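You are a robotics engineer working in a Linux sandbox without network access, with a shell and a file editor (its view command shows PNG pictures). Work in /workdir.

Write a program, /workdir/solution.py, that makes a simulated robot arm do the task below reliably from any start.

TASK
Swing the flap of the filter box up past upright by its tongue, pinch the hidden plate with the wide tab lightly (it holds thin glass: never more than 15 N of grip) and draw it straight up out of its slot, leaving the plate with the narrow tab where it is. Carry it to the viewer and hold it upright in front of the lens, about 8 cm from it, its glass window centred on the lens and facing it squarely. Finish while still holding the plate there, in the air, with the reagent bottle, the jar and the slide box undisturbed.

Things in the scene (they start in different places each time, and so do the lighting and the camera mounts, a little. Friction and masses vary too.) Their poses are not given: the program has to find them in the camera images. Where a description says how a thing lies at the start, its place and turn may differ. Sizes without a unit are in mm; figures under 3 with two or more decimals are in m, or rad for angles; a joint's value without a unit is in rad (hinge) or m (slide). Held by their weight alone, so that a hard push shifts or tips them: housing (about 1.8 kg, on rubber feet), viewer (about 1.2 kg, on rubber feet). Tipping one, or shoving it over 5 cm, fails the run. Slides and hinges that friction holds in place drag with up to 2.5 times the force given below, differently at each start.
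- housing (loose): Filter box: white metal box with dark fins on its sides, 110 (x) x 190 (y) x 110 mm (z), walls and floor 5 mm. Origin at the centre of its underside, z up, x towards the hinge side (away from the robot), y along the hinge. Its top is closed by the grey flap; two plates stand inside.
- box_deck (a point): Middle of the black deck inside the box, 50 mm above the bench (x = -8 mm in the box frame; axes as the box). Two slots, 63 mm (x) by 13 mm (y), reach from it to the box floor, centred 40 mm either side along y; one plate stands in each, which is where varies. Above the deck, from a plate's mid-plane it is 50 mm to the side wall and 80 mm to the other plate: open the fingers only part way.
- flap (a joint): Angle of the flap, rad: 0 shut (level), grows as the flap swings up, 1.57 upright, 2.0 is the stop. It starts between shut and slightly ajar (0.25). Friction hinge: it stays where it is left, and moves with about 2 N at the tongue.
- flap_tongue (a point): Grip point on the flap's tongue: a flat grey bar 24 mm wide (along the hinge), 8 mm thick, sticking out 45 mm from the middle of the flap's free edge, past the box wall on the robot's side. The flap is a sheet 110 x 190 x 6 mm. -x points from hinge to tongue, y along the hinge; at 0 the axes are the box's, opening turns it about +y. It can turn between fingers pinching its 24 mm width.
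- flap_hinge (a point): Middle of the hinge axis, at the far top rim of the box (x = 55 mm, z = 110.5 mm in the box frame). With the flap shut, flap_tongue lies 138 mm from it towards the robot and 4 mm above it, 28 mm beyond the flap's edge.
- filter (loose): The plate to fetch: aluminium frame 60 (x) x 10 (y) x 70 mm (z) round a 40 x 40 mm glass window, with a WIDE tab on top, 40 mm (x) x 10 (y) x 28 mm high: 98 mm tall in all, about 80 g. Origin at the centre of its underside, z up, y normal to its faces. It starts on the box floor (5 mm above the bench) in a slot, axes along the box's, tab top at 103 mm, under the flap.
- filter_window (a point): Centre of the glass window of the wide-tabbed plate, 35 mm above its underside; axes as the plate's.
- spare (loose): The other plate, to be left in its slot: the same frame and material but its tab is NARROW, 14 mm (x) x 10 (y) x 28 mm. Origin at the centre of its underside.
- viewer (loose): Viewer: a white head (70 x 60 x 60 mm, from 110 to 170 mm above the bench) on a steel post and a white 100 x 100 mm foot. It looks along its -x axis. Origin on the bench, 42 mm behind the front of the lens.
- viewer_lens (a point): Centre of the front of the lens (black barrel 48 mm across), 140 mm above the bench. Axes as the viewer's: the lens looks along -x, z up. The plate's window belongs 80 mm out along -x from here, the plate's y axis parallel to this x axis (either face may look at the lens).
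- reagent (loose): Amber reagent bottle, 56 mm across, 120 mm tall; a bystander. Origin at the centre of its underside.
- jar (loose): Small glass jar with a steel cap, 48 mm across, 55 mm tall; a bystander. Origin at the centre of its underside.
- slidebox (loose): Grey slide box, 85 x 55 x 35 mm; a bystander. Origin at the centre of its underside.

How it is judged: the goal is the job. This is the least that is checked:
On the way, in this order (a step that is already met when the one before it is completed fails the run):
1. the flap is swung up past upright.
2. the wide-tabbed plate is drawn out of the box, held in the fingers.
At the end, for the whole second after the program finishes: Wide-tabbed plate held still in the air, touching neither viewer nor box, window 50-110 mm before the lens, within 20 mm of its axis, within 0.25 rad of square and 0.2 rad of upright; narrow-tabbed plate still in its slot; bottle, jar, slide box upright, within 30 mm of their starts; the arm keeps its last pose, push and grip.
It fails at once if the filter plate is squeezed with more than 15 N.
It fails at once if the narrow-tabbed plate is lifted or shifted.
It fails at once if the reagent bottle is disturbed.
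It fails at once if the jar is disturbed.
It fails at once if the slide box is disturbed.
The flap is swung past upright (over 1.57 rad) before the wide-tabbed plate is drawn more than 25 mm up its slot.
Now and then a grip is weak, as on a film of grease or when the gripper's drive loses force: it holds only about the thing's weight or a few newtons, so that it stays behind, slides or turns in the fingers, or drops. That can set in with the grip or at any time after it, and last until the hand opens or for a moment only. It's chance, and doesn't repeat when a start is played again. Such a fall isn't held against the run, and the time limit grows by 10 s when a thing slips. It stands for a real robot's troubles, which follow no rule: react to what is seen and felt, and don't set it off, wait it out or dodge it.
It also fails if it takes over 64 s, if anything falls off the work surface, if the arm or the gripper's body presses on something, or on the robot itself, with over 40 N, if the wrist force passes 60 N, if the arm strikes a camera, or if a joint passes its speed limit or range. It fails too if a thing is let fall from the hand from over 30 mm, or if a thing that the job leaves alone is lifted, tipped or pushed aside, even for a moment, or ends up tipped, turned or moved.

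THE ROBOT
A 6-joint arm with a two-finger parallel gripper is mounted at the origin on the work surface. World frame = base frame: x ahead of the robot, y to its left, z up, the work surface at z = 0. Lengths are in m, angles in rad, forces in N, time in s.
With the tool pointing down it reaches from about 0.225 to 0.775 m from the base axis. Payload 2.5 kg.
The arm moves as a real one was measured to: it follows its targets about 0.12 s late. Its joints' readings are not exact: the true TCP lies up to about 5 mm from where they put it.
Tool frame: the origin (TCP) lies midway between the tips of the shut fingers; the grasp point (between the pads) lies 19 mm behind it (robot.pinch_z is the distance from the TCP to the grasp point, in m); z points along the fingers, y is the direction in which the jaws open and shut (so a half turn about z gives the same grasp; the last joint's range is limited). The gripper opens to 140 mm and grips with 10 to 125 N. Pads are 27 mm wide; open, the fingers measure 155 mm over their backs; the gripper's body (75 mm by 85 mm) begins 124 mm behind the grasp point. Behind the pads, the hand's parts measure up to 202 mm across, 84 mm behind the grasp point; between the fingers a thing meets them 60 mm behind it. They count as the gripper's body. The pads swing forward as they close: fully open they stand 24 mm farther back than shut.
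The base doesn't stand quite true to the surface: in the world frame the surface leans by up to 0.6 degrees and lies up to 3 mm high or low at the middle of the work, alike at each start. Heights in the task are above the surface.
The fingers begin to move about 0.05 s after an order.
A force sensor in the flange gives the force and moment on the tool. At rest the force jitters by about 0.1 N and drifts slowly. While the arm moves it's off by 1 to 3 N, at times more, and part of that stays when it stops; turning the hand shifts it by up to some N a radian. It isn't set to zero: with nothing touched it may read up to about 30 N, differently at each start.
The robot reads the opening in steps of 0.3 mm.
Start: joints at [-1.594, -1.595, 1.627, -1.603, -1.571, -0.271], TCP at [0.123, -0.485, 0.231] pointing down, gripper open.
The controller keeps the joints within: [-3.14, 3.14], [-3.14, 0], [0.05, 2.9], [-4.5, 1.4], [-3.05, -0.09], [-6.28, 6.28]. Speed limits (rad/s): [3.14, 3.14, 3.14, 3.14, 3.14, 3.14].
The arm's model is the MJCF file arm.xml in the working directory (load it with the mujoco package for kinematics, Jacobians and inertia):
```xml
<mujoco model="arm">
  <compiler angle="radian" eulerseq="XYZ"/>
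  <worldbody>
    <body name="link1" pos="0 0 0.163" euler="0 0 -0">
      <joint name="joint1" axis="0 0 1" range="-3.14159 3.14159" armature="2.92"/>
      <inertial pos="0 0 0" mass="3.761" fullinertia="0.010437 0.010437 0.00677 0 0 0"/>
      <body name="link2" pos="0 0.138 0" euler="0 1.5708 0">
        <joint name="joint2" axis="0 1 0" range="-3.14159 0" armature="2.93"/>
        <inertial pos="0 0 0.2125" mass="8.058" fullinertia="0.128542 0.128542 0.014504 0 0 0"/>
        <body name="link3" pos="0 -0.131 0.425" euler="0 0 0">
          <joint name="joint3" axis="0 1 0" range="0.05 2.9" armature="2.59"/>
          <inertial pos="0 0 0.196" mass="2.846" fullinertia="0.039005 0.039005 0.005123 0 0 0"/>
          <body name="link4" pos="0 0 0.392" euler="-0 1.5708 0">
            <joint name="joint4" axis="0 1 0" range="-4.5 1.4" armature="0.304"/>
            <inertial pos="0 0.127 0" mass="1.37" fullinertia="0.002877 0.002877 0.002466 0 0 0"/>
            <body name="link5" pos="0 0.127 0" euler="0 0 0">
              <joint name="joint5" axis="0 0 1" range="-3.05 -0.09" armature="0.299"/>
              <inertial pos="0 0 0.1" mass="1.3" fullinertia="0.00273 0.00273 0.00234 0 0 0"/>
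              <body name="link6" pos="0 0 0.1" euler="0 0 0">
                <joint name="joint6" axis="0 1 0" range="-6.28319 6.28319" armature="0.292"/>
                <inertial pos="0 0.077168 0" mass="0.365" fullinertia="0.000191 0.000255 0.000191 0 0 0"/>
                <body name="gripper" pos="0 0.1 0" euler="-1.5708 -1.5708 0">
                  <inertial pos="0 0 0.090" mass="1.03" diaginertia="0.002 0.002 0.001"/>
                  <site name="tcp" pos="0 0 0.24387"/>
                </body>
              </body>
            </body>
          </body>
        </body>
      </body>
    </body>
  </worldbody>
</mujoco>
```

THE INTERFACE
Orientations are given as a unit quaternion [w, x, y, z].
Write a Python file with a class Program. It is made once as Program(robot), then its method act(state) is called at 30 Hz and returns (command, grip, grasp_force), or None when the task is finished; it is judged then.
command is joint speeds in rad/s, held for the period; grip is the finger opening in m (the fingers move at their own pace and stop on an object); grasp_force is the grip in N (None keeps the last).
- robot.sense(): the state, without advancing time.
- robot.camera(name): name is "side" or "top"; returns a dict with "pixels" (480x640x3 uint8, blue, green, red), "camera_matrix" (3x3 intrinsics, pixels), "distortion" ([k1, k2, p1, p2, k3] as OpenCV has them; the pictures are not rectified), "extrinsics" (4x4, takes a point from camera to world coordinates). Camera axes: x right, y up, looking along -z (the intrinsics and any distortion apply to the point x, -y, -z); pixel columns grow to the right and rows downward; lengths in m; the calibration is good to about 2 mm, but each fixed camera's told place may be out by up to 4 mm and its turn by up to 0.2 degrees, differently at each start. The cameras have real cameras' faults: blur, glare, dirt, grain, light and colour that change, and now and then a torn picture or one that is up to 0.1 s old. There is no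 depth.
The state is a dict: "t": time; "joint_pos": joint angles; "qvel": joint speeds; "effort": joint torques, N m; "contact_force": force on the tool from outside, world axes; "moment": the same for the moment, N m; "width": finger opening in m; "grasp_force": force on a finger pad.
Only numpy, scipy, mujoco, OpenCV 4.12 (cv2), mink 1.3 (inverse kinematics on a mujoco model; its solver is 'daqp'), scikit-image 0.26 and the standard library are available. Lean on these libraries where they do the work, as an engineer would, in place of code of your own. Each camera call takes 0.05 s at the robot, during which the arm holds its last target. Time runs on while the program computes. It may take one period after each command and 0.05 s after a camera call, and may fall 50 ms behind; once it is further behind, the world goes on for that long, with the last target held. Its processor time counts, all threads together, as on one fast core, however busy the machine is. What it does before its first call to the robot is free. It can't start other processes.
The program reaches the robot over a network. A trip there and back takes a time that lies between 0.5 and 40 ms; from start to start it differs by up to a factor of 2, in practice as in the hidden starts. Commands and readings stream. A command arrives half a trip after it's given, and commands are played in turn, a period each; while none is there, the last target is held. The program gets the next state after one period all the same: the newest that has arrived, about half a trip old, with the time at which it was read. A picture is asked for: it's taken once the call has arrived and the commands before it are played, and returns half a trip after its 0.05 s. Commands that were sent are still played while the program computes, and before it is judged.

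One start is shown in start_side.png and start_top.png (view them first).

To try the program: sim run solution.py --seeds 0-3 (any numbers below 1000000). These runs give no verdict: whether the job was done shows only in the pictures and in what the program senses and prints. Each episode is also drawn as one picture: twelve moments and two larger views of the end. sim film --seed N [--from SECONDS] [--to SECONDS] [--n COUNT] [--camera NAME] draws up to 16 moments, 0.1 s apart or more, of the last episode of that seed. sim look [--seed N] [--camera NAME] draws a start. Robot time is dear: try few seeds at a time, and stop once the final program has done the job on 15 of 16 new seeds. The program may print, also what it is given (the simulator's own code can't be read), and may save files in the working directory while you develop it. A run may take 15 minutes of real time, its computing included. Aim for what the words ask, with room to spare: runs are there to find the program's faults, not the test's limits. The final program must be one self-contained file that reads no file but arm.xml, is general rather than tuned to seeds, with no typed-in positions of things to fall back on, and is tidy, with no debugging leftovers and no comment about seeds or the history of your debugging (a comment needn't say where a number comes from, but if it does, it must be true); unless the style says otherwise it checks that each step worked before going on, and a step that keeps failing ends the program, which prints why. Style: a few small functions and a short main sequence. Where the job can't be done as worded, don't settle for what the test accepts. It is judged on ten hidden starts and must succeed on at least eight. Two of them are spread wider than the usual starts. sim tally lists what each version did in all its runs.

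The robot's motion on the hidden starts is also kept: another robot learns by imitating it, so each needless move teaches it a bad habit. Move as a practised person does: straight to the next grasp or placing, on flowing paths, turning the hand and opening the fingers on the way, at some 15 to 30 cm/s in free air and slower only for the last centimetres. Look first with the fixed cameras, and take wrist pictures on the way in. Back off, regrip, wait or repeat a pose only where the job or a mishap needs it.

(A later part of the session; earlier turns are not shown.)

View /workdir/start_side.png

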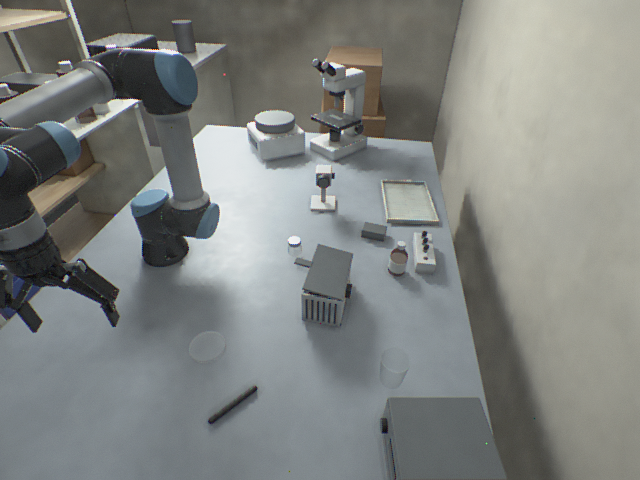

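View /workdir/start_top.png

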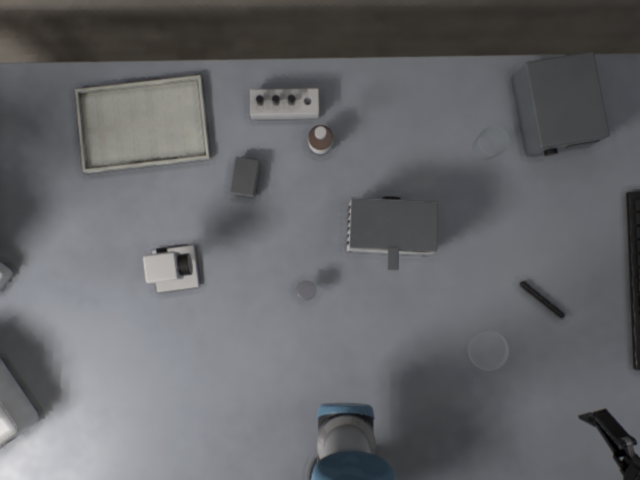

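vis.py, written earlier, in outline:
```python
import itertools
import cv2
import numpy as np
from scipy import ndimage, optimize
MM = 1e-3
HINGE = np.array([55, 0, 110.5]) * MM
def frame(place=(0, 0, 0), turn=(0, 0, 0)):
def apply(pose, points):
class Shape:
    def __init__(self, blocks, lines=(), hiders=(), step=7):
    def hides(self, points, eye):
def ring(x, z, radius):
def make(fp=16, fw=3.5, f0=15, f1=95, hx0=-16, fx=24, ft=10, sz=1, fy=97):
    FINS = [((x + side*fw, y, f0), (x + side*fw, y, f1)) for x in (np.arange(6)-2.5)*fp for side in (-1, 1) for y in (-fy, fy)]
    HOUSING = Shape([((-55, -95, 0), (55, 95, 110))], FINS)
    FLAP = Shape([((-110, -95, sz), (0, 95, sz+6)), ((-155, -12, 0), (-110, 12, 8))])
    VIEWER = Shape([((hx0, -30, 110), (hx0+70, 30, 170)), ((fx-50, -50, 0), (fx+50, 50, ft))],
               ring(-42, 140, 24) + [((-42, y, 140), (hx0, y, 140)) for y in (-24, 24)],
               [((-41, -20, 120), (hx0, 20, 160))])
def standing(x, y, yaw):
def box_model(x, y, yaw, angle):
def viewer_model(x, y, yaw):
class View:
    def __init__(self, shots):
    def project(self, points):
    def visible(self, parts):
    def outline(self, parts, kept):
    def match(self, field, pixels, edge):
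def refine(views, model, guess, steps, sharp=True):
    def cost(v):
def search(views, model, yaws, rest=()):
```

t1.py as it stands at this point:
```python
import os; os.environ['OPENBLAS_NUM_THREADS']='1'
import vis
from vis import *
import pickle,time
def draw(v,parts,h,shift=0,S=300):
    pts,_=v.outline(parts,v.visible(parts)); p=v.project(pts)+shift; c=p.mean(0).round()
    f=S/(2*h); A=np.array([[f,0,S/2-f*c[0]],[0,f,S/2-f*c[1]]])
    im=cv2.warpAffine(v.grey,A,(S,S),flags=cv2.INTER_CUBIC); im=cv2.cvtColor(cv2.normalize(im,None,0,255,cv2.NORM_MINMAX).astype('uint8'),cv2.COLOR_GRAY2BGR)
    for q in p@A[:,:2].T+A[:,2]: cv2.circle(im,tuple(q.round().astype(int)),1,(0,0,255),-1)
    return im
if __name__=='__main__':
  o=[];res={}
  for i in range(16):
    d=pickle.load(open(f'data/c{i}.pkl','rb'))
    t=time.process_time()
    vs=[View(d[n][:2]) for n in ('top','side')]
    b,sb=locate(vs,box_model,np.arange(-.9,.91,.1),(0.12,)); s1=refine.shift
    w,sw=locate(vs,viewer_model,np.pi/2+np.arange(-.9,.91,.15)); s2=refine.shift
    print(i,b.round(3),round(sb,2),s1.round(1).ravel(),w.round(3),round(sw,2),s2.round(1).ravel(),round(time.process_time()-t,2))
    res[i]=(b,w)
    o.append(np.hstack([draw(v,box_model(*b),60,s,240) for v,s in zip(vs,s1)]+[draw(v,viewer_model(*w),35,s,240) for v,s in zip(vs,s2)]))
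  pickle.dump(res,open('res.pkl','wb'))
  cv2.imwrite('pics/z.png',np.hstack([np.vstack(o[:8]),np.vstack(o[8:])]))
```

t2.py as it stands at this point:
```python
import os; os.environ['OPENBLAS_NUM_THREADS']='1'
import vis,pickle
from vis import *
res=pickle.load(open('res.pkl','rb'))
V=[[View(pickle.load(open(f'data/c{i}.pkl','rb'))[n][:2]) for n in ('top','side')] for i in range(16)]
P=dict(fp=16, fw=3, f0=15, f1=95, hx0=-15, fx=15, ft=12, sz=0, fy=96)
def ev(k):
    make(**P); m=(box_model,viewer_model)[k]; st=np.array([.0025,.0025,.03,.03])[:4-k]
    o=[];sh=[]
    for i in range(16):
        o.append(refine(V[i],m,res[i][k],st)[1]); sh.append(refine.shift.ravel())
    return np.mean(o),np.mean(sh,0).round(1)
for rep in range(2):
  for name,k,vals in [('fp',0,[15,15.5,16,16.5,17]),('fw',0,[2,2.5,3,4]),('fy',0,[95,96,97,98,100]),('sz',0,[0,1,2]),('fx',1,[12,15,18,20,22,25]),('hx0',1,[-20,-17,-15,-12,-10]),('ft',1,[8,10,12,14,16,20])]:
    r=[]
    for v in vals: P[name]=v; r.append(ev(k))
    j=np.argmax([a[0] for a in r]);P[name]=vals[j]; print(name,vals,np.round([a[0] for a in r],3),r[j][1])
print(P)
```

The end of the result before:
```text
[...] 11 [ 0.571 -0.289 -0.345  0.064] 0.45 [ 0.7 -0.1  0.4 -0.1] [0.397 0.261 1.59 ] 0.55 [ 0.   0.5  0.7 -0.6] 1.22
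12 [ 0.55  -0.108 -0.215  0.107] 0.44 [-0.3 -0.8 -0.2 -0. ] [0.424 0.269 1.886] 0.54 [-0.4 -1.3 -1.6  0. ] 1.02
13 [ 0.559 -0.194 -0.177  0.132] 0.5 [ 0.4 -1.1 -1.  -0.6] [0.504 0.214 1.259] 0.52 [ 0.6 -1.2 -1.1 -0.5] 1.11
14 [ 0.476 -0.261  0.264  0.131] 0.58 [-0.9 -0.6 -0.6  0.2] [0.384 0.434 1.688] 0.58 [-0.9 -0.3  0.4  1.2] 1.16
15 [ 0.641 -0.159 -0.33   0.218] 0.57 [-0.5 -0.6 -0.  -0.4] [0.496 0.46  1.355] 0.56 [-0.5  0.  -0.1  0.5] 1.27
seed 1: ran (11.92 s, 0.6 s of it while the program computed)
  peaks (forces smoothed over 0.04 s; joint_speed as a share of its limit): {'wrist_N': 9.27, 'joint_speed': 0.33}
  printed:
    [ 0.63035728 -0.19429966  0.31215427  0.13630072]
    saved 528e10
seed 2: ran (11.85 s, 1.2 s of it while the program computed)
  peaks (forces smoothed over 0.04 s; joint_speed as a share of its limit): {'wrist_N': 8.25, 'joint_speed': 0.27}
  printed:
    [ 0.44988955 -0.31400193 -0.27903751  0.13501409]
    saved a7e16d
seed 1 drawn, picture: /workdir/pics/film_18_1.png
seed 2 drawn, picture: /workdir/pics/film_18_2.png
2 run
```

```bash
cd /workdir; cat > pl.py <<'E'
import pickle,sys,numpy as np,mujoco
from vis import *
m=mujoco.MjModel.from_xml_path('arm.xml');d=mujoco.MjData(m)
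def show(seed,phs,every=2):
    log,pics,b=pickle.load(open(f'data/run{seed}.pkl','rb'))[:3]
    box=standing(*b[:3]);R=box[:3,:3]; f0=log[0]['contact_force']; m0=log[0]['moment']
    for i,l in enumerate(log):
        if i%every or (phs and l['ph'] not in phs): continue
        d.qpos[:]=l['joint_pos'];mujoco.mj_kinematics(m,d)
        p=d.site_xpos[0]-d.site_xmat[0].reshape(3,3)[:,2]*.0188
        f=lambda v,k=1:' '.join(f'{x:6.{k}f}' for x in v)
        print(f"{l['t']:5.2f} {l['ph']:6s}",f(R.T@(p-box[:3,3])*1e3),'| e',f(R.T@(l['pose'][:3,3]-p)*1e3),'| F',f(R.T@(l['contact_force']-f0)),'| M',f(R.T@(l['moment']-m0),2),f"| g {l['grip']*1e3:5.1f} w {l['width']*1e3:5.1f} gf {l['grasp_force']:.1f}")
if __name__=='__main__': show(sys.argv[1],sys.argv[3:],int(sys.argv[2]))
E
python pl.py 1 3; python pl.py 2 3 close swing open
```

View /workdir/pics/film_18_2.png

```text
 0.00 app    -572.4 -120.5  250.0 | e    0.8    0.2   -0.0 | F    0.0    0.0    0.0 | M   0.00   0.00   0.00 | g 140.0 w 140.0 gf 0.0
 0.98 app    -572.2 -120.4  250.0 | e    7.4    1.8   -0.4 | F   -0.5    0.0    0.2 | M  -0.03   0.06  -0.01 | g 139.9 w 140.0 gf 0.0
 1.08 app    -569.2 -119.7  249.8 | e   17.9    4.4   -1.0 | F   -1.1   -0.1    0.5 | M  -0.05   0.10   0.01 | g 139.4 w 140.0 gf 0.0
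 1.18 app    -560.3 -117.5  249.2 | e   29.4    7.3   -1.6 | F   -1.6    0.6    0.0 | M  -0.05   0.12  -0.01 | g 137.9 w 139.3 gf 0.0
 1.28 app    -544.8 -113.8  248.3 | e   40.2   10.0   -2.5 | F   -0.4    0.5    0.6 | M  -0.04   0.13   0.00 | g 134.6 w 138.0 gf 0.0
 1.38 app    -522.6 -108.5  247.0 | e   45.2   11.4   -3.1 | F    1.3    0.6    0.8 | M  -0.03   0.09  -0.01 | g 129.8 w 134.8 gf 0.0
 1.48 app    -496.6 -102.2  245.3 | e   46.3   11.8   -3.5 | F    1.4    0.6    1.1 | M  -0.02   0.02  -0.01 | g 124.0 w 130.2 gf 0.0
 1.58 app    -469.6  -95.6  243.3 | e   46.4   11.9   -3.9 | F    1.3    2.1   -1.4 | M   0.00   0.01  -0.03 | g 117.3 w 124.4 gf 0.0
 1.68 app    -442.6  -88.9  241.1 | e   46.4   12.0   -4.3 | F    1.3    1.6   -0.2 | M   0.01   0.01  -0.04 | g 110.0 w 117.9 gf 0.0
 1.78 app    -415.5  -82.3  238.7 | e   46.4   12.0   -4.7 | F    1.8    2.9    0.6 | M   0.01   0.00  -0.04 | g 102.3 w 110.5 gf 0.0
 1.88 app    -388.4  -75.6  236.1 | e   46.3   12.0   -5.2 | F    2.9    3.8    1.8 | M   0.01   0.02  -0.04 | g  94.4 w 103.0 gf 0.0
 1.98 app    -361.4  -69.0  233.1 | e   46.3   12.0   -5.8 | F    3.1    3.4    0.7 | M  -0.01   0.03  -0.07 | g  86.7 w  94.9 gf 0.0
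 2.08 app    -334.4  -62.3  229.9 | e   46.2   12.0   -6.5 | F    5.6    5.6   -0.3 | M   0.01   0.03  -0.07 | g  79.3 w  87.2 gf 0.0
 2.18 app    -307.5  -55.7  226.2 | e   46.1   11.9   -7.3 | F    5.3    5.9   -0.5 | M  -0.00   0.04  -0.07 | g  72.4 w  79.7 gf 0.0
 2.28 app    -280.6  -49.0  222.2 | e   46.0   11.9   -8.2 | F    5.5    6.5    1.2 | M   0.01   0.06  -0.06 | g  66.4 w  72.9 gf 0.0
 2.38 app    -253.8  -42.4  217.6 | e   45.8   11.8   -9.4 | F    4.9    7.8    0.5 | M   0.01   0.07  -0.06 | g  61.4 w  66.7 gf 0.0
 2.48 app    -227.1  -35.8  212.3 | e   45.5   11.7  -11.0 | F    5.0    7.7   -0.3 | M   0.00   0.05  -0.06 | g  57.7 w  61.6 gf 0.0
 2.58 app    -200.6  -29.2  206.2 | e   44.9   11.5  -13.0 | F    4.9    9.2   -0.0 | M  -0.00   0.06  -0.05 | g  55.5 w  58.0 gf 0.0
 2.68 app    -174.4  -22.7  199.1 | e   41.6   10.7  -14.9 | F    3.9    7.6    1.0 | M  -0.01   0.05  -0.07 | g  55.0 w  55.7 gf 0.0
 2.78 app    -149.6  -16.5  190.7 | e   35.5    9.1  -16.4 | F    4.6    9.8    1.8 | M   0.01  -0.00  -0.05 | g  55.0 w  55.1 gf 0.0
 2.88 app    -128.0  -11.1  181.3 | e   28.3    7.2  -17.6 | F    3.6    9.6    0.6 | M  -0.01  -0.01  -0.06 | g  55.0 w  55.1 gf 0.0
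 2.98 app    -110.5   -6.6  171.3 | e   20.2    5.1  -18.2 | F    3.8    9.2   -0.2 | M   0.00  -0.02  -0.05 | g  55.0 w  55.1 gf 0.0
 3.08 app     -97.6   -3.4  160.7 | e   12.0    3.0  -17.3 | F    4.0    8.9   -0.5 | M   0.01  -0.03  -0.07 | g  55.0 w  55.1 gf 0.0
 3.18 app     -89.6   -1.3  150.3 | e    5.3    1.2  -13.8 | F    4.4    9.1   -0.1 | M   0.02  -0.02  -0.07 | g  55.0 w  55.1 gf 0.0
 3.28 app     -85.8   -0.3  141.6 | e    1.6    0.3   -8.0 | F    4.8    9.3   -0.3 | M  -0.01   0.01  -0.05 | g  55.0 w  55.1 gf 0.0
 3.38 close   -84.5    0.0  136.0 | e    0.4   -0.0   -2.4 | F    3.8    8.8   -0.3 | M  -0.01   0.04  -0.06 | g  55.0 w  55.1 gf 0.0
 3.48 close   -84.3    0.1  134.0 | e    0.1   -0.1   -0.4 | F    4.5    9.3    0.4 | M  -0.02   0.06  -0.05 | g  55.0 w  55.1 gf 0.0
 3.58 close   -84.2    0.0  133.7 | e    0.0   -0.0   -0.0 | F    4.4    9.4   -0.2 | M  -0.03   0.06  -0.04 | g  55.0 w  55.1 gf 0.0
 3.68 close   -84.2    0.0  133.6 | e    0.0   -0.0   -0.0 | F    4.9    9.2    0.2 | M  -0.02   0.06  -0.04 | g  53.0 w  55.1 gf 0.0
 3.78 close   -84.1   -0.0  133.6 | e   -0.0    0.0   -0.0 | F    4.5    9.3    0.0 | M  -0.02   0.06  -0.04 | g  50.0 w  53.1 gf 0.0
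 3.88 close   -84.1   -0.0  133.6 | e    0.0    0.0   -0.0 | F    5.0    9.2    0.1 | M  -0.02   0.07  -0.03 | g  47.0 w  50.2 gf 0.0
 3.98 close   -84.1   -0.0  133.6 | e    0.0    0.0   -0.0 | F    4.8    9.6    0.2 | M  -0.01   0.07  -0.04 | g  44.0 w  47.3 gf 0.0
 4.08 close   -84.2   -0.0  133.6 | e    0.0    0.0   -0.0 | F    4.6    9.3    0.2 | M  -0.02   0.07  -0.05 | g  41.0 w  44.1 gf 0.0
 4.18 close   -84.1   -0.0  133.6 | e    0.0    0.0   -0.0 | F    4.7    9.3    0.0 | M  -0.02   0.07  -0.05 | g  38.0 w  41.1 gf 0.0
 4.28 close   -84.1    0.0  133.6 | e   -0.0   -0.0   -0.0 | F    4.6    9.5   -0.3 | M  -0.01   0.08  -0.06 | g  35.0 w  38.2 gf 0.0
 4.38 close   -84.2   -0.0  133.6 | e    0.0    0.0   -0.0 | F    4.9    9.5   -0.1 | M  -0.01   0.08  -0.05 | g  32.0 w  35.3 gf 0.0
 4.48 close   -84.2   -0.0  133.6 | e    0.0    0.0   -0.0 | F    4.6    8.6    0.2 | M  -0.33   0.09  -0.06 | g  29.0 w  32.1 gf 0.5
 4.58 close   -84.2   -0.6  133.8 | e    0.0    0.6   -0.1 | F    4.4    5.9   -0.7 | M  -1.06   0.06  -0.06 | g  26.0 w  29.2 gf 1.7
 4.68 close   -84.2   -0.7  133.9 | e    0.1    0.7   -0.2 | F    4.0    5.4   -0.2 | M  -1.25   0.15  -0.09 | g  23.0 w  26.2 gf 1.9
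 4.78 close   -84.3   -0.7  133.9 | e    0.1    0.7   -0.3 | F    3.9    4.8    0.6 | M  -1.55   0.22  -0.22 | g  20.0 w  23.7 gf 10.1
 4.88 close   -84.3   -0.7  133.9 | e    0.1    0.7   -0.3 | F    3.8    4.7    0.4 | M  -1.56   0.21  -0.21 | g  17.0 w  23.7 gf 10.1
 4.98 close   -84.3   -0.7  133.9 | e    0.1    0.7   -0.3 | F    3.5    4.3    0.8 | M  -1.57   0.21  -0.22 | g  14.0 w  23.7 gf 10.1
 5.08 close   -84.3   -0.7  133.9 | e    0.1    0.7   -0.3 | F    3.9    5.0    0.8 | M  -1.57   0.21  -0.22 | g  11.0 w  23.7 gf 10.1
 5.18 close   -84.3   -0.7  133.9 | e    0.1    0.7   -0.3 | F    3.9    4.8    1.0 | M  -1.57   0.20  -0.23 | g  11.0 w  23.7 gf 10.1
 5.28 close   -84.3   -0.7  133.9 | e    0.1    0.7   -0.3 | F    3.9    4.8    0.6 | M  -1.57   0.20  -0.24 | g  11.0 w  23.7 gf 10.1
 5.38 close   -84.3   -0.7  133.9 | e    0.1    0.7   -0.3 | F    3.9    4.7    1.1 | M  -1.57   0.21  -0.23 | g  11.0 w  23.7 gf 10.1
 5.48 swing   -84.3   -0.8  133.9 | e    0.2    0.8    0.2 | F    3.9    5.0    0.6 | M  -1.59   0.22  -0.35 | g  11.0 w  23.3 gf 23.0
 5.58 swing   -84.3   -0.7  134.0 | e    0.7    0.7    2.7 | F    4.3    4.1   -1.9 | M  -1.84   0.01  -0.33 | g  11.0 w  23.3 gf 22.7
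 5.68 swing   -84.1   -0.6  135.1 | e    1.4    0.6    6.2 | F    4.8    4.3   -3.4 | M  -1.68  -0.11  -0.36 | g  11.0 w  23.3 gf 22.7
 5.78 swing   -83.5   -0.4  138.0 | e    2.4    0.4    9.5 | F    6.0    3.8   -5.6 | M  -1.38  -0.22  -0.42 | g  11.0 w  23.3 gf 22.6
 5.88 swing   -82.3   -0.3  142.8 | e    3.5    0.3   12.4 | F    6.2    5.4   -6.2 | M  -1.28  -0.45  -0.38 | g  11.0 w  23.3 gf 22.7
 5.98 swing   -80.4   -0.2  149.5 | e    4.9    0.2   14.7 | F    5.3    5.0   -6.4 | M  -1.15  -0.71  -0.40 | g  11.0 w  23.3 gf 22.6
 6.08 swing   -77.7   -0.1  157.5 | e    6.8    0.1   16.5 | F    8.2    5.3   -6.0 | M  -0.91  -0.78  -0.39 | g  11.0 w  23.3 gf 22.6
 6.18 swing   -74.0   -0.0  166.6 | e    8.9    0.0   17.8 | F    7.2    6.6   -7.0 | M  -0.74  -0.76  -0.38 | g  11.0 w  23.3 gf 22.4
 6.28 swing   -69.1    0.0  176.5 | e   11.2   -0.0   18.5 | F    6.8    7.6   -8.0 | M  -0.60  -0.66  -0.37 | g  11.0 w  23.3 gf 22.2
 6.38 swing   -62.9    0.1  186.8 | e   13.6   -0.1   18.6 | F    6.2    7.9   -7.7 | M  -0.52  -0.57  -0.36 | g  11.0 w  23.3 gf 21.9
 6.48 swing   -55.4    0.1  197.2 | e   15.9   -0.1   18.1 | F    7.0    7.2   -9.0 | M  -0.46  -0.49  -0.34 | g  11.0 w  23.3 gf 21.6
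 6.58 swing   -46.5    0.1  207.4 | e   18.1   -0.1   16.9 | F    5.5    8.5   -7.9 | M  -0.39  -0.36  -0.32 | g  11.0 w  23.3 gf 21.2
 6.68 swing   -36.3    0.1  216.9 | e   20.0   -0.1   15.3 | F    4.1    8.3   -9.3 | M  -0.30  -0.15  -0.30 | g  11.0 w  23.3 gf 20.9
 6.78 swing   -25.1    0.2  225.5 | e   21.5   -0.2   13.3 | F    4.3   10.2   -9.7 | M  -0.16   0.06  -0.30 | g  11.0 w  23.3 gf 20.6
 6.88 swing   -12.9    0.2  232.9 | e   22.5   -0.2   11.1 | F    4.1   10.1   -9.8 | M  -0.01   0.40  -0.31 | g  11.0 w  23.3 gf 20.4
 6.98 swing    -0.2    0.2  239.1 | e   22.9   -0.2    8.7 | F    2.6   10.5   -9.2 | M   0.13   0.72  -0.29 | g  11.0 w  23.3 gf 20.2
 7.08 swing    12.8    0.2  243.9 | e   22.7   -0.2    6.3 | F    1.4   11.1   -8.0 | M   0.20   1.04  -0.28 | g  11.0 w  23.3 gf 20.1
 7.18 swing    25.7    0.2  247.3 | e   21.9   -0.2    4.0 | F    0.2   11.9   -8.3 | M   0.30   1.24  -0.21 | g  11.0 w  23.3 gf 20.0
 7.28 swing    38.2    0.2  249.3 | e   20.6   -0.2    2.2 | F    0.4    8.7   -8.6 | M  -0.24   1.35  -0.20 | g  11.0 w  23.3 gf 20.0
 7.38 swing    50.0   -0.0  250.3 | e   18.8    0.0    0.6 | F   -0.6    9.3   -5.9 | M  -0.19   1.54  -0.16 | g  11.0 w  23.3 gf 20.0
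 7.48 swing    60.9   -0.0  250.5 | e   16.5    0.0   -0.7 | F   -0.0   10.4   -3.5 | M  -0.06   1.61  -0.10 | g  11.0 w  23.3 gf 20.0
 7.58 swing    70.5   -0.0  249.9 | e   13.8    0.0   -1.4 | F   -0.4   10.3   -2.6 | M   0.03   1.65  -0.07 | g  11.0 w  23.3 gf 20.0
 7.68 swing    78.5    0.0  248.9 | e   10.8   -0.0   -1.6 | F   -0.1    9.3   -0.9 | M   0.08   1.63  -0.06 | g  11.0 w  23.3 gf 20.1
 7.78 swing    85.0    0.0  247.8 | e    7.6   -0.0   -1.3 | F   -0.3    9.6    0.0 | M   0.11   1.60  -0.04 | g  11.0 w  23.3 gf 20.1
 7.88 swing    89.6    0.0  246.9 | e    4.1   -0.0   -0.7 | F    0.4   10.2    0.2 | M   0.14   1.55  -0.05 | g  11.0 w  23.3 gf 20.2
 7.98 open     92.2    0.0  246.3 | e    1.5   -0.0   -0.1 | F    0.6    9.6    1.3 | M   0.12   1.51  -0.05 | g  11.0 w  23.3 gf 20.2
 8.08 open     93.0    0.0  246.0 | e    0.6   -0.0    0.1 | F    0.3   10.0    1.2 | M   0.10   1.59  -0.03 | g  11.0 w  23.3 gf 20.1
 8.18 open     93.1    0.0  246.0 | e    0.5   -0.0    0.1 | F    0.5   10.0    0.9 | M   0.11   1.68  -0.02 | g  11.0 w  23.3 gf 20.1
 8.28 open     93.1    0.0  246.0 | e    0.5   -0.0    0.1 | F    0.0   10.3    0.8 | M   0.11   1.70  -0.04 | g  45.0 w  23.3 gf 20.1
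 8.38 open     93.6   -0.0  246.1 | e    0.0    0.0    0.0 | F    4.0    8.7    0.7 | M  -0.02   0.06  -0.07 | g  45.0 w  43.1 gf 0.0
 8.48 open     93.6   -0.0  246.2 | e    0.0    0.0    0.0 | F    4.0    8.6    0.2 | M  -0.02   0.07  -0.06 | g  45.0 w  45.0 gf 0.0
 8.88 up       93.6   -0.0  246.2 | e   -0.3    0.0    4.7 | F    3.8    8.7    0.4 | M  -0.01   0.07  -0.06 | g  45.0 w  45.0 gf 0.0
 8.98 up       93.4    0.0  247.7 | e   -1.2   -0.0   14.8 | F    4.0    9.1   -1.1 | M  -0.02   0.07  -0.05 | g  45.0 w  45.0 gf 0.0
 9.08 up       92.9    0.1  254.6 | e   -4.2   -0.1   26.2 | F    4.8    7.9   -1.4 | M  -0.02   0.04  -0.06 | g  45.0 w  45.0 gf 0.0
 9.18 up       91.0    0.1  268.1 | e  -13.0   -0.1   35.8 | F    5.4    9.2   -1.0 | M  -0.02   0.01  -0.05 | g  45.0 w  45.0 gf 0.0
 9.28 up       85.2    0.0  287.6 | e  -29.9   -0.0   31.3 | F    6.3    9.5    0.1 | M  -0.02  -0.12  -0.05 | g  45.0 w  45.0 gf 0.0
 9.38 up       70.5   -0.2  307.6 | e  -40.2    0.2   10.5 | F    4.2    9.2    1.0 | M  -0.00  -0.10  -0.06 | g  45.0 w  45.0 gf 0.0
 9.48 up       47.8   -0.4  317.2 | e  -36.1    0.4   -9.6 | F    4.4    9.1    1.3 | M  -0.01   0.10  -0.07 | g  45.0 w  45.0 gf 0.0
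 9.58 up       25.8   -0.5  314.5 | e  -24.4    0.5  -21.4 | F    3.2   10.5    2.5 | M  -0.01   0.20  -0.04 | g  45.0 w  45.0 gf 0.0
 9.68 up        9.9   -0.4  303.4 | e  -13.8    0.4  -23.6 | F    4.0    8.3    0.9 | M  -0.02   0.18  -0.04 | g  45.0 w  45.0 gf 0.0
 9.78 up        0.7   -0.2  289.6 | e   -7.1    0.2  -20.2 | F    3.1    8.1    0.7 | M  -0.02   0.16  -0.07 | g  45.0 w  45.0 gf 0.0
 9.88 up       -4.2   -0.1  277.3 | e   -3.5    0.1  -14.6 | F    3.8    8.8   -0.1 | M  -0.00   0.11  -0.06 | g  45.0 w  45.0 gf 0.0
 9.98 up       -6.6    0.0  267.9 | e   -1.4   -0.0   -7.9 | F    4.2    9.2   -0.8 | M  -0.02   0.10  -0.06 | g  45.0 w  45.0 gf 0.0
10.08 up       -7.7    0.1  262.2 | e   -0.3   -0.1   -2.2 | F    5.1    8.3    0.1 | M  -0.03   0.07  -0.07 | g  45.0 w  45.0 gf 0.0
10.18 up       -8.0    0.0  260.4 | e   -0.0   -0.0   -0.4 | F    4.9    8.8    0.8 | M  -0.00   0.06  -0.06 | g  45.0 w  45.0 gf 0.0
10.28 up       -8.0    0.0  260.1 | e   -0.0   -0.0   -0.1 | F    4.8    8.4    0.2 | M  -0.02   0.06  -0.07 | g  45.0 w  45.0 gf 0.0
 3.27 close   -84.6   -0.3  138.2 | e    0.4    0.3   -4.8 | F   -0.5    1.8   -0.7 | M   0.15   0.18  -0.05 | g  55.0 w  55.1 gf 0.0
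 3.38 close   -84.3   -0.0  134.5 | e    0.1    0.0   -1.0 | F   -0.1    1.9    0.5 | M   0.13   0.19  -0.04 | g  55.0 w  55.1 gf 0.0
 3.48 close   -84.2    0.0  133.6 | e    0.1   -0.0   -0.2 | F   -0.1    1.9    0.5 | M   0.14   0.18  -0.05 | g  55.0 w  55.1 gf 0.0
 3.58 close   -84.2    0.0  133.5 | e    0.0   -0.0   -0.0 | F    0.1    1.9    0.7 | M   0.11   0.19  -0.04 | g  55.0 w  55.1 gf 0.0
 3.67 close   -84.2    0.0  133.4 | e    0.0   -0.0   -0.0 | F   -0.0    1.6    0.7 | M   0.13   0.19  -0.04 | g  52.0 w  55.1 gf 0.0
 3.77 close   -84.2   -0.0  133.4 | e    0.0    0.0    0.0 | F   -0.0    1.7    0.6 | M   0.12   0.19  -0.05 | g  49.0 w  52.2 gf 0.0
 3.88 close   -84.2   -0.0  133.4 | e   -0.0    0.0    0.0 | F    0.1    1.8    0.6 | M   0.12   0.19  -0.05 | g  46.0 w  49.2 gf 0.0
 3.98 close   -84.2   -0.0  133.4 | e   -0.0    0.0    0.0 | F    0.1    1.6    0.9 | M   0.11   0.19  -0.04 | g  43.0 w  46.0 gf 0.0
 4.08 close   -84.2   -0.0  133.4 | e   -0.0    0.0    0.0 | F    0.2    1.6    0.6 | M   0.13   0.20  -0.04 | g  40.0 w  43.1 gf 0.0
 4.17 close   -84.2   -0.0  133.4 | e   -0.0    0.0    0.0 | F    0.2    1.6    0.7 | M   0.12   0.18  -0.04 | g  37.0 w  40.2 gf 0.0
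 4.28 close   -84.2   -0.0  133.4 | e   -0.0    0.0    0.0 | F    0.2    1.7    0.6 | M   0.12   0.20  -0.05 | g  34.0 w  37.3 gf 0.0
 4.38 close   -84.2    0.0  133.4 | e    0.0   -0.0    0.0 | F    0.1    1.8    0.7 | M   0.12   0.19  -0.04 | g  31.0 w  34.0 gf 0.0
 4.47 close   -84.2   -0.0  133.4 | e   -0.0    0.0    0.0 | F    0.0    1.8    0.7 | M   0.12   0.19  -0.04 | g  28.0 w  31.1 gf 0.0
 4.58 close   -84.2   -0.0  133.4 | e    0.0    0.0   -0.0 | F    0.2    2.2    1.0 | M   0.12   0.20  -0.04 | g  25.0 w  28.2 gf 0.0
 4.67 close   -84.2   -0.1  133.5 | e   -0.0    0.1   -0.0 | F    0.1   -0.8    0.6 | M  -0.63   0.18  -0.05 | g  22.0 w  25.3 gf 1.1
 4.78 close   -84.2   -0.5  133.6 | e    0.0    0.5   -0.1 | F    1.0   -2.2   -0.2 | M  -1.24   0.14  -0.17 | g  19.0 w  23.7 gf 10.1
 4.88 close   -84.2   -0.5  133.6 | e   -0.0    0.5   -0.1 | F    0.8   -2.5   -0.2 | M  -1.22   0.13  -0.17 | g  16.0 w  23.7 gf 10.1
 4.97 close   -84.2   -0.5  133.6 | e    0.0    0.5   -0.1 | F    0.4   -2.4   -0.2 | M  -1.22   0.14  -0.18 | g  13.0 w  23.7 gf 10.1
 5.08 close   -84.2   -0.5  133.6 | e    0.0    0.5   -0.1 | F    0.4   -2.1    0.0 | M  -1.21   0.13  -0.18 | g  11.0 w  23.7 gf 10.1
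 5.17 close   -84.2   -0.5  133.6 | e   -0.0    0.5   -0.1 | F    0.3   -1.9   -0.2 | M  -1.22   0.12  -0.17 | g  11.0 w  23.7 gf 10.1
 5.28 close   -84.2   -0.5  133.6 | e   -0.0    0.5   -0.1 | F    0.5   -2.5    0.0 | M  -1.21   0.14  -0.18 | g  11.0 w  23.7 gf 10.1
 5.38 swing   -84.2   -0.5  133.6 | e    0.0    0.5   -0.1 | F    0.6   -2.0   -0.2 | M  -1.22   0.14  -0.19 | g  11.0 w  23.7 gf 10.1
 5.47 swing   -84.2   -0.5  133.6 | e    0.2    0.5    1.0 | F    0.6   -2.2    0.2 | M  -1.21   0.16  -0.24 | g  11.0 w  23.0 gf 24.0
 5.58 swing   -84.2   -0.5  133.9 | e    0.8    0.5    3.9 | F    0.8   -2.7   -2.7 | M  -1.43  -0.11  -0.26 | g  11.0 w  23.0 gf 23.7
 5.67 swing   -83.8   -0.4  135.8 | e    1.6    0.4    7.1 | F    1.9   -2.8   -5.4 | M  -1.29  -0.18  -0.27 | g  11.0 w  23.0 gf 23.5
 5.78 swing   -83.1   -0.3  139.6 | e    2.6    0.3   10.1 | F    2.0   -3.0   -5.4 | M  -1.29  -0.27  -0.30 | g  11.0 w  23.0 gf 23.5
 5.88 swing   -81.7   -0.3  145.4 | e    3.8    0.3   12.6 | F    2.0   -2.9   -6.0 | M  -1.23  -0.34  -0.31 | g  11.0 w  23.0 gf 23.5
 5.97 swing   -79.5   -0.3  152.6 | e    5.4    0.3   14.6 | F    1.4   -1.9   -6.8 | M  -1.18  -0.37  -0.31 | g  11.0 w  23.0 gf 23.4
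 6.08 swing   -76.5   -0.3  161.2 | e    7.3    0.3   16.2 | F    1.2   -1.8   -6.2 | M  -1.13  -0.39  -0.32 | g  11.0 w  23.0 gf 23.4
 6.17 swing   -72.3   -0.3  170.7 | e    9.3    0.3   17.2 | F    1.7   -0.9   -7.0 | M  -1.07  -0.32  -0.33 | g  11.0 w  23.0 gf 23.4
 6.28 swing   -66.9   -0.3  180.8 | e   11.6    0.3   17.6 | F    1.9   -2.7   -8.2 | M  -0.98  -0.21  -0.31 | g  11.0 w  23.0 gf 23.4
 6.38 swing   -60.2   -0.2  191.2 | e   13.9    0.2   17.4 | F    0.1   -0.3   -8.0 | M  -0.92   0.00  -0.34 | g  11.0 w  23.0 gf 23.3
 6.47 swing   -52.2   -0.2  201.6 | e   16.2    0.2   16.7 | F   -0.4   -0.3   -7.8 | M  -0.83   0.28  -0.34 | g  11.0 w  23.0 gf 23.2
 6.58 swing   -42.8   -0.2  211.6 | e   18.2    0.2   15.4 | F   -0.7   -0.2   -8.7 | M  -0.74   0.63  -0.33 | g  11.0 w  23.0 gf 23.2
 6.67 swing   -32.2   -0.2  220.8 | e   19.9    0.2   13.7 | F   -2.5   -0.1   -7.9 | M  -0.65   1.02  -0.32 | g  11.0 w  23.0 gf 23.1
 6.78 swing   -20.5   -0.2  229.0 | e   21.2    0.2   11.6 | F   -3.2    1.1   -6.5 | M  -0.54   1.37  -0.30 | g  11.0 w  23.0 gf 23.0
 6.88 swing    -8.1   -0.2  236.1 | e   21.9    0.2    9.4 | F   -3.8    1.0   -3.6 | M  -0.44   1.66  -0.26 | g  11.0 w  23.0 gf 23.0
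 6.97 swing     4.9   -0.2  241.8 | e   22.1    0.2    7.0 | F   -5.3    0.4   -3.9 | M  -0.35   1.85  -0.22 | g  11.0 w  23.0 gf 23.1
 7.08 swing    18.0   -0.2  246.1 | e   21.6    0.2    4.6 | F   -5.2    1.3   -3.3 | M  -0.22   1.98  -0.17 | g  11.0 w  23.0 gf 23.3
 7.17 swing    30.9   -0.2  249.0 | e   20.6    0.2    2.5 | F   -5.7    1.9   -0.9 | M  -0.19   2.04  -0.16 | g  11.0 w  23.0 gf 23.4
 7.28 swing    43.2   -0.2  250.7 | e   19.1    0.2    0.7 | F   -5.2    0.4    1.7 | M  -0.15   2.05  -0.13 | g  11.0 w  23.0 gf 23.6
 7.38 swing    54.7   -0.2  251.2 | e   17.1    0.2   -0.7 | F   -5.8    2.0    1.9 | M  -0.12   2.02  -0.10 | g  11.0 w  23.0 gf 23.8
 7.47 swing    65.1   -0.2  251.0 | e   14.7    0.2   -1.6 | F   -5.4    0.9    2.6 | M  -0.12   1.94  -0.10 | g  11.0 w  23.0 gf 24.0
 7.58 swing    74.1   -0.2  250.1 | e   12.0    0.2   -2.1 | F   -4.3    1.4    3.7 | M  -0.12   1.86  -0.08 | g  11.0 w  23.0 gf 24.1
 7.67 swing    81.6   -0.2  249.0 | e    9.1    0.2   -2.0 | F   -3.8    0.8    3.5 | M  -0.10   1.75  -0.07 | g  11.0 w  23.0 gf 24.3
 7.78 swing    87.3   -0.2  247.9 | e    5.9    0.2   -1.6 | F   -5.0    2.1    3.7 | M  -0.12   1.66  -0.08 | g  11.0 w  23.0 gf 24.4
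 7.88 open     91.1   -0.3  247.1 | e    2.6    0.3   -0.9 | F   -4.0    0.5    5.0 | M  -0.14   1.56  -0.09 | g  11.0 w  23.0 gf 24.5
 7.97 open     92.8   -0.3  246.6 | e    0.8    0.3   -0.4 | F   -3.8    0.6    5.3 | M  -0.12   1.52  -0.07 | g  11.0 w  23.0 gf 24.5
 8.07 open     93.3   -0.3  246.5 | e    0.4    0.3   -0.3 | F   -4.1    1.0    5.3 | M  -0.13   1.57  -0.06 | g  11.0 w  23.0 gf 24.5
 8.18 open     93.3   -0.3  246.5 | e    0.3    0.3   -0.3 | F   -4.1    0.7    4.9 | M  -0.14   1.65  -0.05 | g  45.0 w  23.0 gf 24.5
 8.28 open     93.5   -0.2  246.4 | e    0.2    0.2   -0.2 | F   -1.2    1.8   -0.1 | M   0.20   0.25  -0.05 | g  45.0 w  29.2 gf 0.0
 8.38 open     93.6   -0.0  246.2 | e    0.0    0.0   -0.0 | F   -0.9    1.7    0.0 | M   0.13   0.18  -0.05 | g  45.0 w  45.0 gf 0.0
```

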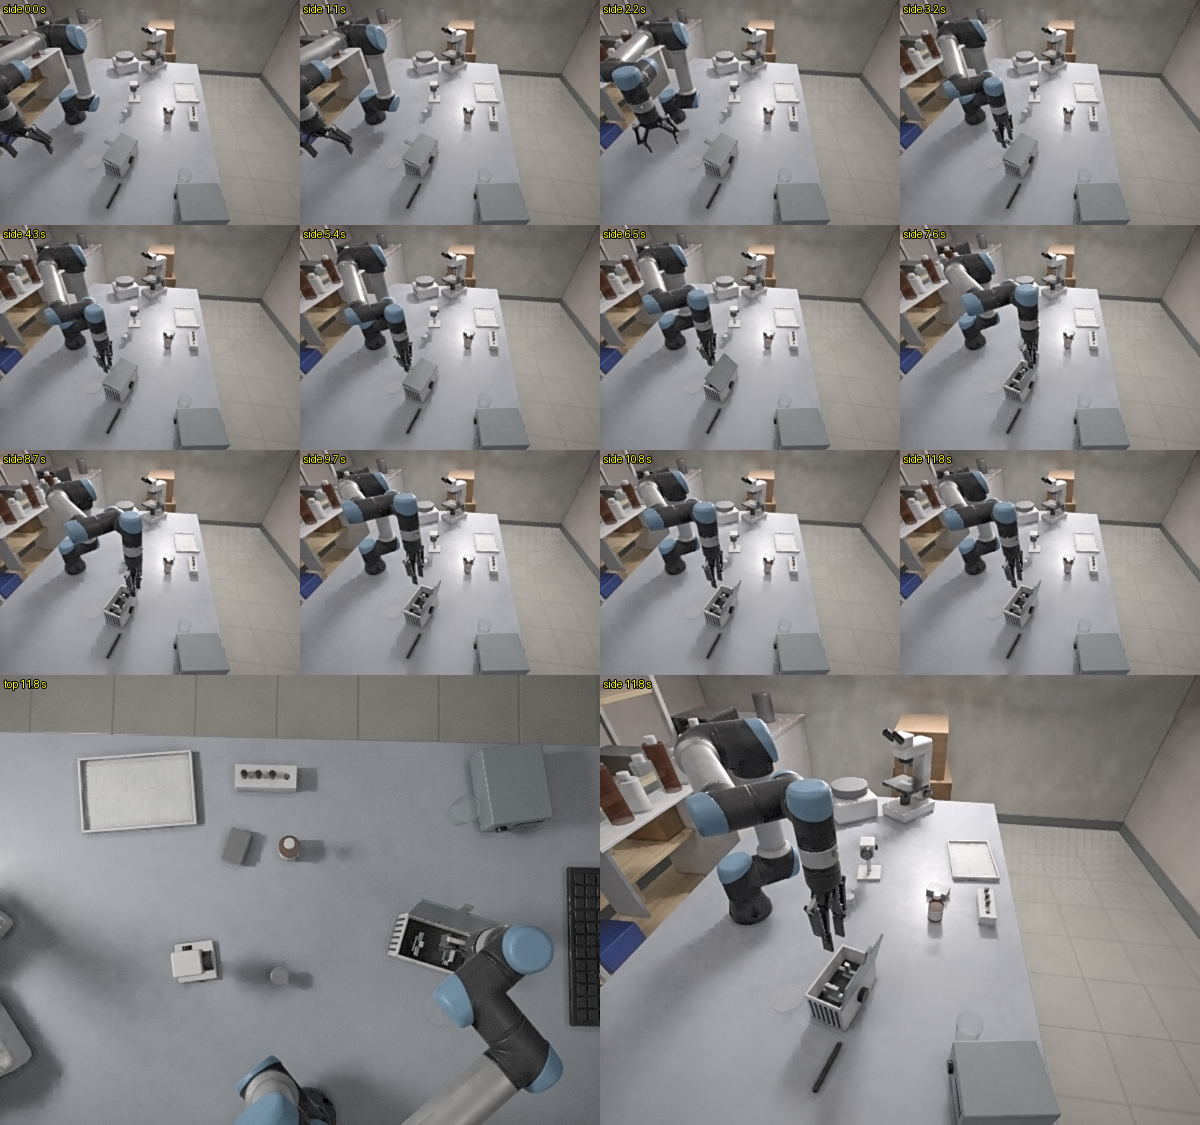

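```bash
cd /workdir; cat > t3.py <<'E'
from t1 import *
o=[]
for s in (1,2):
    log,pics,b=pickle.load(open(f'data/run{s}.pkl','rb'))[:3]
    r=[]
    for k in (1,2):
        vs=[View(x) for x in pics[k]]
        g,sc=refine(vs,box_model,np.r_[b[:3],1.82],np.array([.0025,.0025,.03,.03]),False)
        g,sc=refine(vs,box_model,g,np.array([.0025,.0025,.03,.03]))
        print(b,g,sc,refine.shift)
        for v,sh in zip(vs,pics[k]):
            c=v.project(np.array([*b[:2],.1])).round().astype(int)
            r.append(cv2.resize(cv2.normalize(sh[0]['pixels'][c[1]-55:c[1]+55,c[0]-55:c[0]+55],None,0,255,cv2.NORM_MINMAX),(480,480),interpolation=cv2.INTER_CUBIC))
    o.append(np.hstack(r))
cv2.imwrite('pics/z.png',np.vstack(o))
E
python t3.py
```

View /workdir/pics/z.png

```text
[ 0.63035728 -0.19429966  0.31215427  0.13630072] [ 0.6290066  -0.19415367  0.31700914  1.79522947] 0.3403375273640248 [[-0.38650707  0.04291408]
 [-0.12118294  0.42731154]]
[ 0.63035728 -0.19429966  0.31215427  0.13630072] [ 0.62777761 -0.19376883  0.30871238  1.79955538] 0.3837487166216001 [[-0.26403647  0.46712894]
 [ 0.60955747  0.56130228]]
[ 0.44988955 -0.31400193 -0.27903751  0.13501409] [ 0.44847296 -0.31179005 -0.28876548  1.7826379 ] 0.377117715432588 [[ 0.30743423 -0.36568234]
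 [ 0.17639442 -1.25833825]]
[ 0.44988955 -0.31400193 -0.27903751  0.13501409] [ 0.44736232 -0.31441055 -0.30079429  1.79299352] 0.45173345126606196 [[ 0.16389481 -0.40878735]
 [-0.4611811  -0.03615837]]
```

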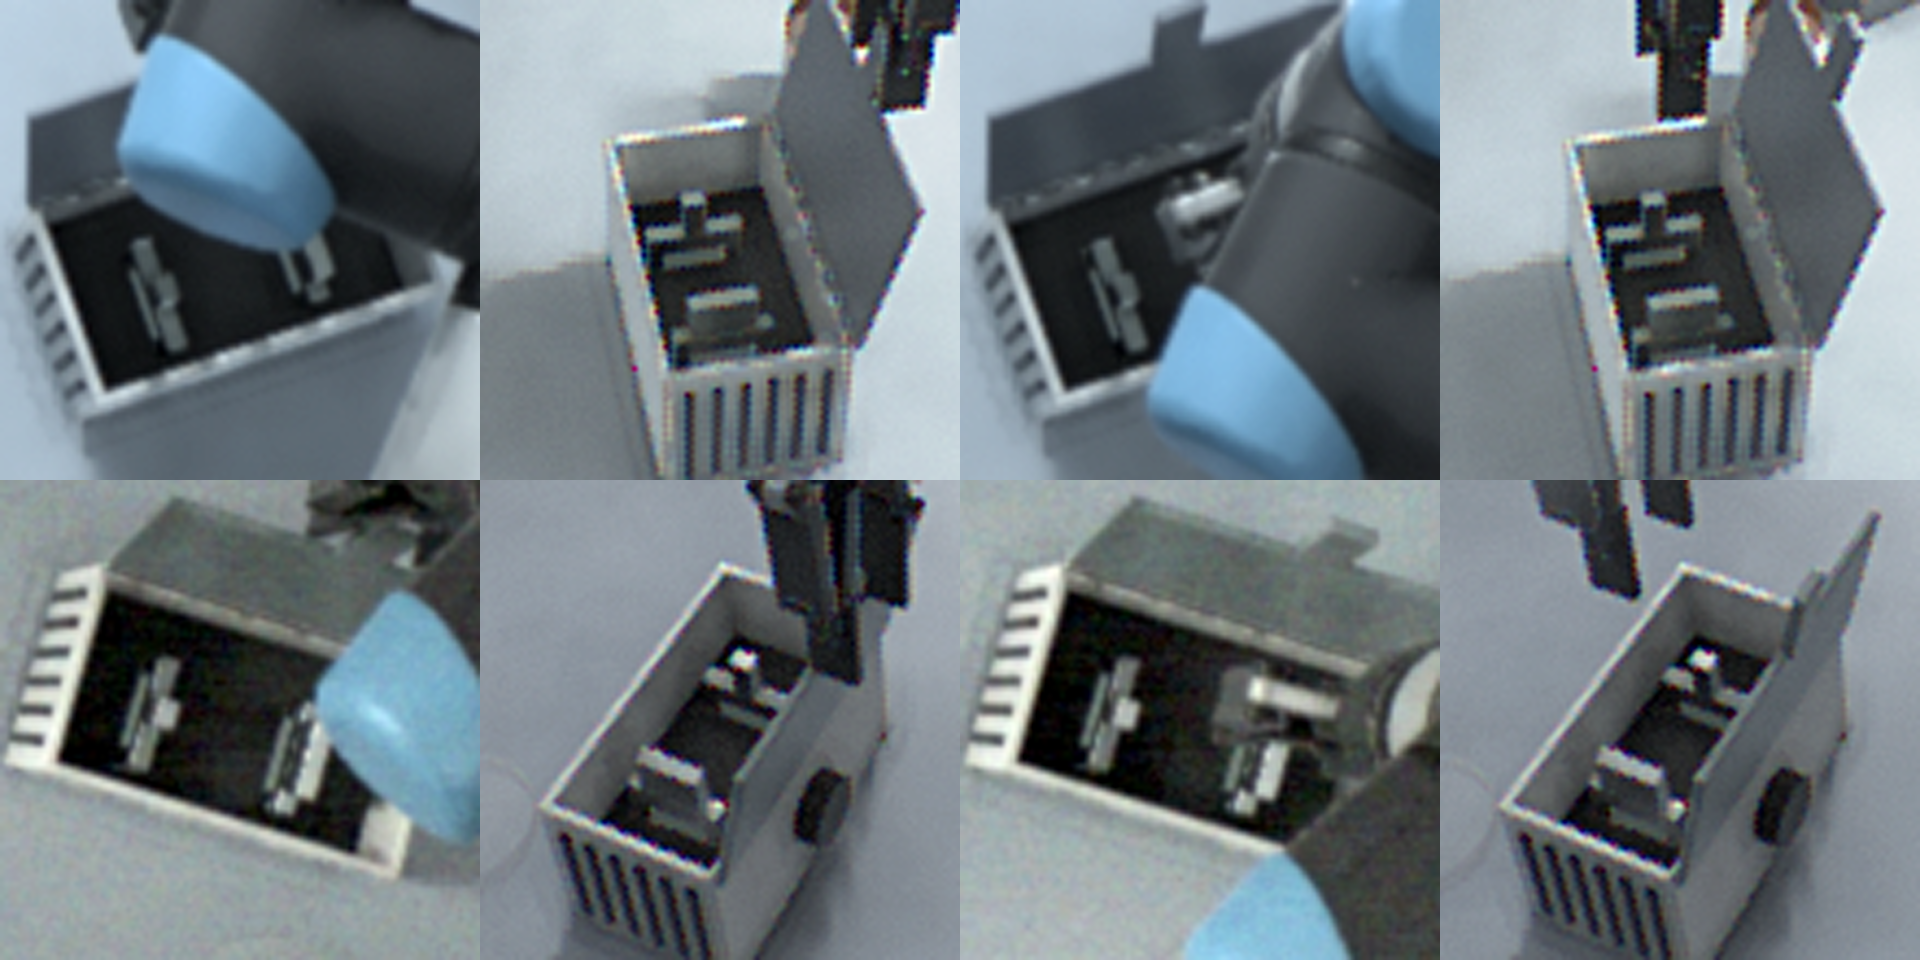

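```bash
cd /workdir; cat > t2.py <<'E'
import os; os.environ['OPENBLAS_NUM_THREADS']='1'
import vis,pickle
from vis import *
res=pickle.load(open('res.pkl','rb'))
st=np.array([.0025,.0025,.03,.03])
for i in range(16):
    V=[View(pickle.load(open(f'data/c{i}.pkl','rb'))[n][:2]) for n in ('top','side')]
    o=[]
    for a in (0.0,0.06,0.12,0.18,0.25):
        g=res[i][0].copy();g[3]=a
        g,s=refine(V,box_model,g,st);o.append(f'{g[3]:6.3f} {g[2]:6.3f} ({s:.3f})')
    print(i,res[i][0][3].round(3),*o)
E
python t2.py; sim film --seed 2 --from 6.8 --to 8.5 --n 8 --camera side
```

```text
0 0.071  0.006 -0.343 (0.517)  0.034 -0.339 (0.509)  0.005 -0.343 (0.511)  0.015 -0.347 (0.498)  0.047 -0.323 (0.457)
1 0.133  0.002  0.324 (0.462)  0.097  0.320 (0.468)  0.133  0.310 (0.494)  0.172  0.302 (0.509)  0.223  0.311 (0.507)
2 0.135  0.009 -0.285 (0.469)  0.081 -0.285 (0.509)  0.129 -0.280 (0.527)  0.168 -0.283 (0.522)  0.173 -0.279 (0.516)
3 0.139  0.010  0.075 (0.473)  0.073  0.073 (0.484)  0.123  0.066 (0.493)  0.179  0.063 (0.495)  0.203  0.048 (0.476)
4 0.153 -0.001 -0.311 (0.513)  0.067 -0.313 (0.515)  0.128 -0.303 (0.536)  0.180 -0.298 (0.552)  0.228 -0.306 (0.533)
5 0.223  0.001 -0.172 (0.437)  0.061 -0.156 (0.426)  0.181 -0.155 (0.494)  0.251 -0.157 (0.544)  0.258 -0.143 (0.567)
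6 0.158  0.013 -0.076 (0.493)  0.059 -0.076 (0.506)  0.125 -0.090 (0.507)  0.195 -0.096 (0.535)  0.247 -0.095 (0.531)
7 0.116  0.001 -0.186 (0.529)  0.066 -0.188 (0.551)  0.120 -0.188 (0.543)  0.125 -0.182 (0.544)  0.121 -0.182 (0.544)
8 0.113  0.003  0.198 (0.536)  0.061  0.199 (0.554)  0.119  0.198 (0.532)  0.132  0.192 (0.520)  0.110  0.181 (0.515)
9 0.18  0.002  0.158 (0.416)  0.089  0.177 (0.453)  0.159  0.173 (0.498)  0.200  0.183 (0.529)  0.248  0.184 (0.527)
10 0.155  0.000 -0.242 (0.415)  0.069 -0.249 (0.462)  0.132 -0.247 (0.480)  0.189 -0.247 (0.482)  0.199 -0.255 (0.476)
11 0.064  0.010 -0.334 (0.463)  0.059 -0.340 (0.452)  0.053 -0.354 (0.468)  0.075 -0.357 (0.465)  0.247 -0.341 (0.345)
12 0.107  0.007 -0.213 (0.446)  0.062 -0.215 (0.456)  0.118 -0.217 (0.442)  0.150 -0.205 (0.448)  0.230 -0.205 (0.425)
13 0.132  0.002 -0.179 (0.431)  0.084 -0.179 (0.495)  0.127 -0.176 (0.498)  0.180 -0.176 (0.476)  0.242 -0.173 (0.428)
14 0.131 -0.002  0.268 (0.564)  0.064  0.267 (0.560)  0.130  0.263 (0.578)  0.171  0.262 (0.604)  0.206  0.264 (0.589)
15 0.218  0.000 -0.330 (0.481)  0.059 -0.332 (0.479)  0.173 -0.330 (0.545)  0.197 -0.328 (0.562)  0.241 -0.328 (0.571)
picture: /workdir/pics/part_0_2.png
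```

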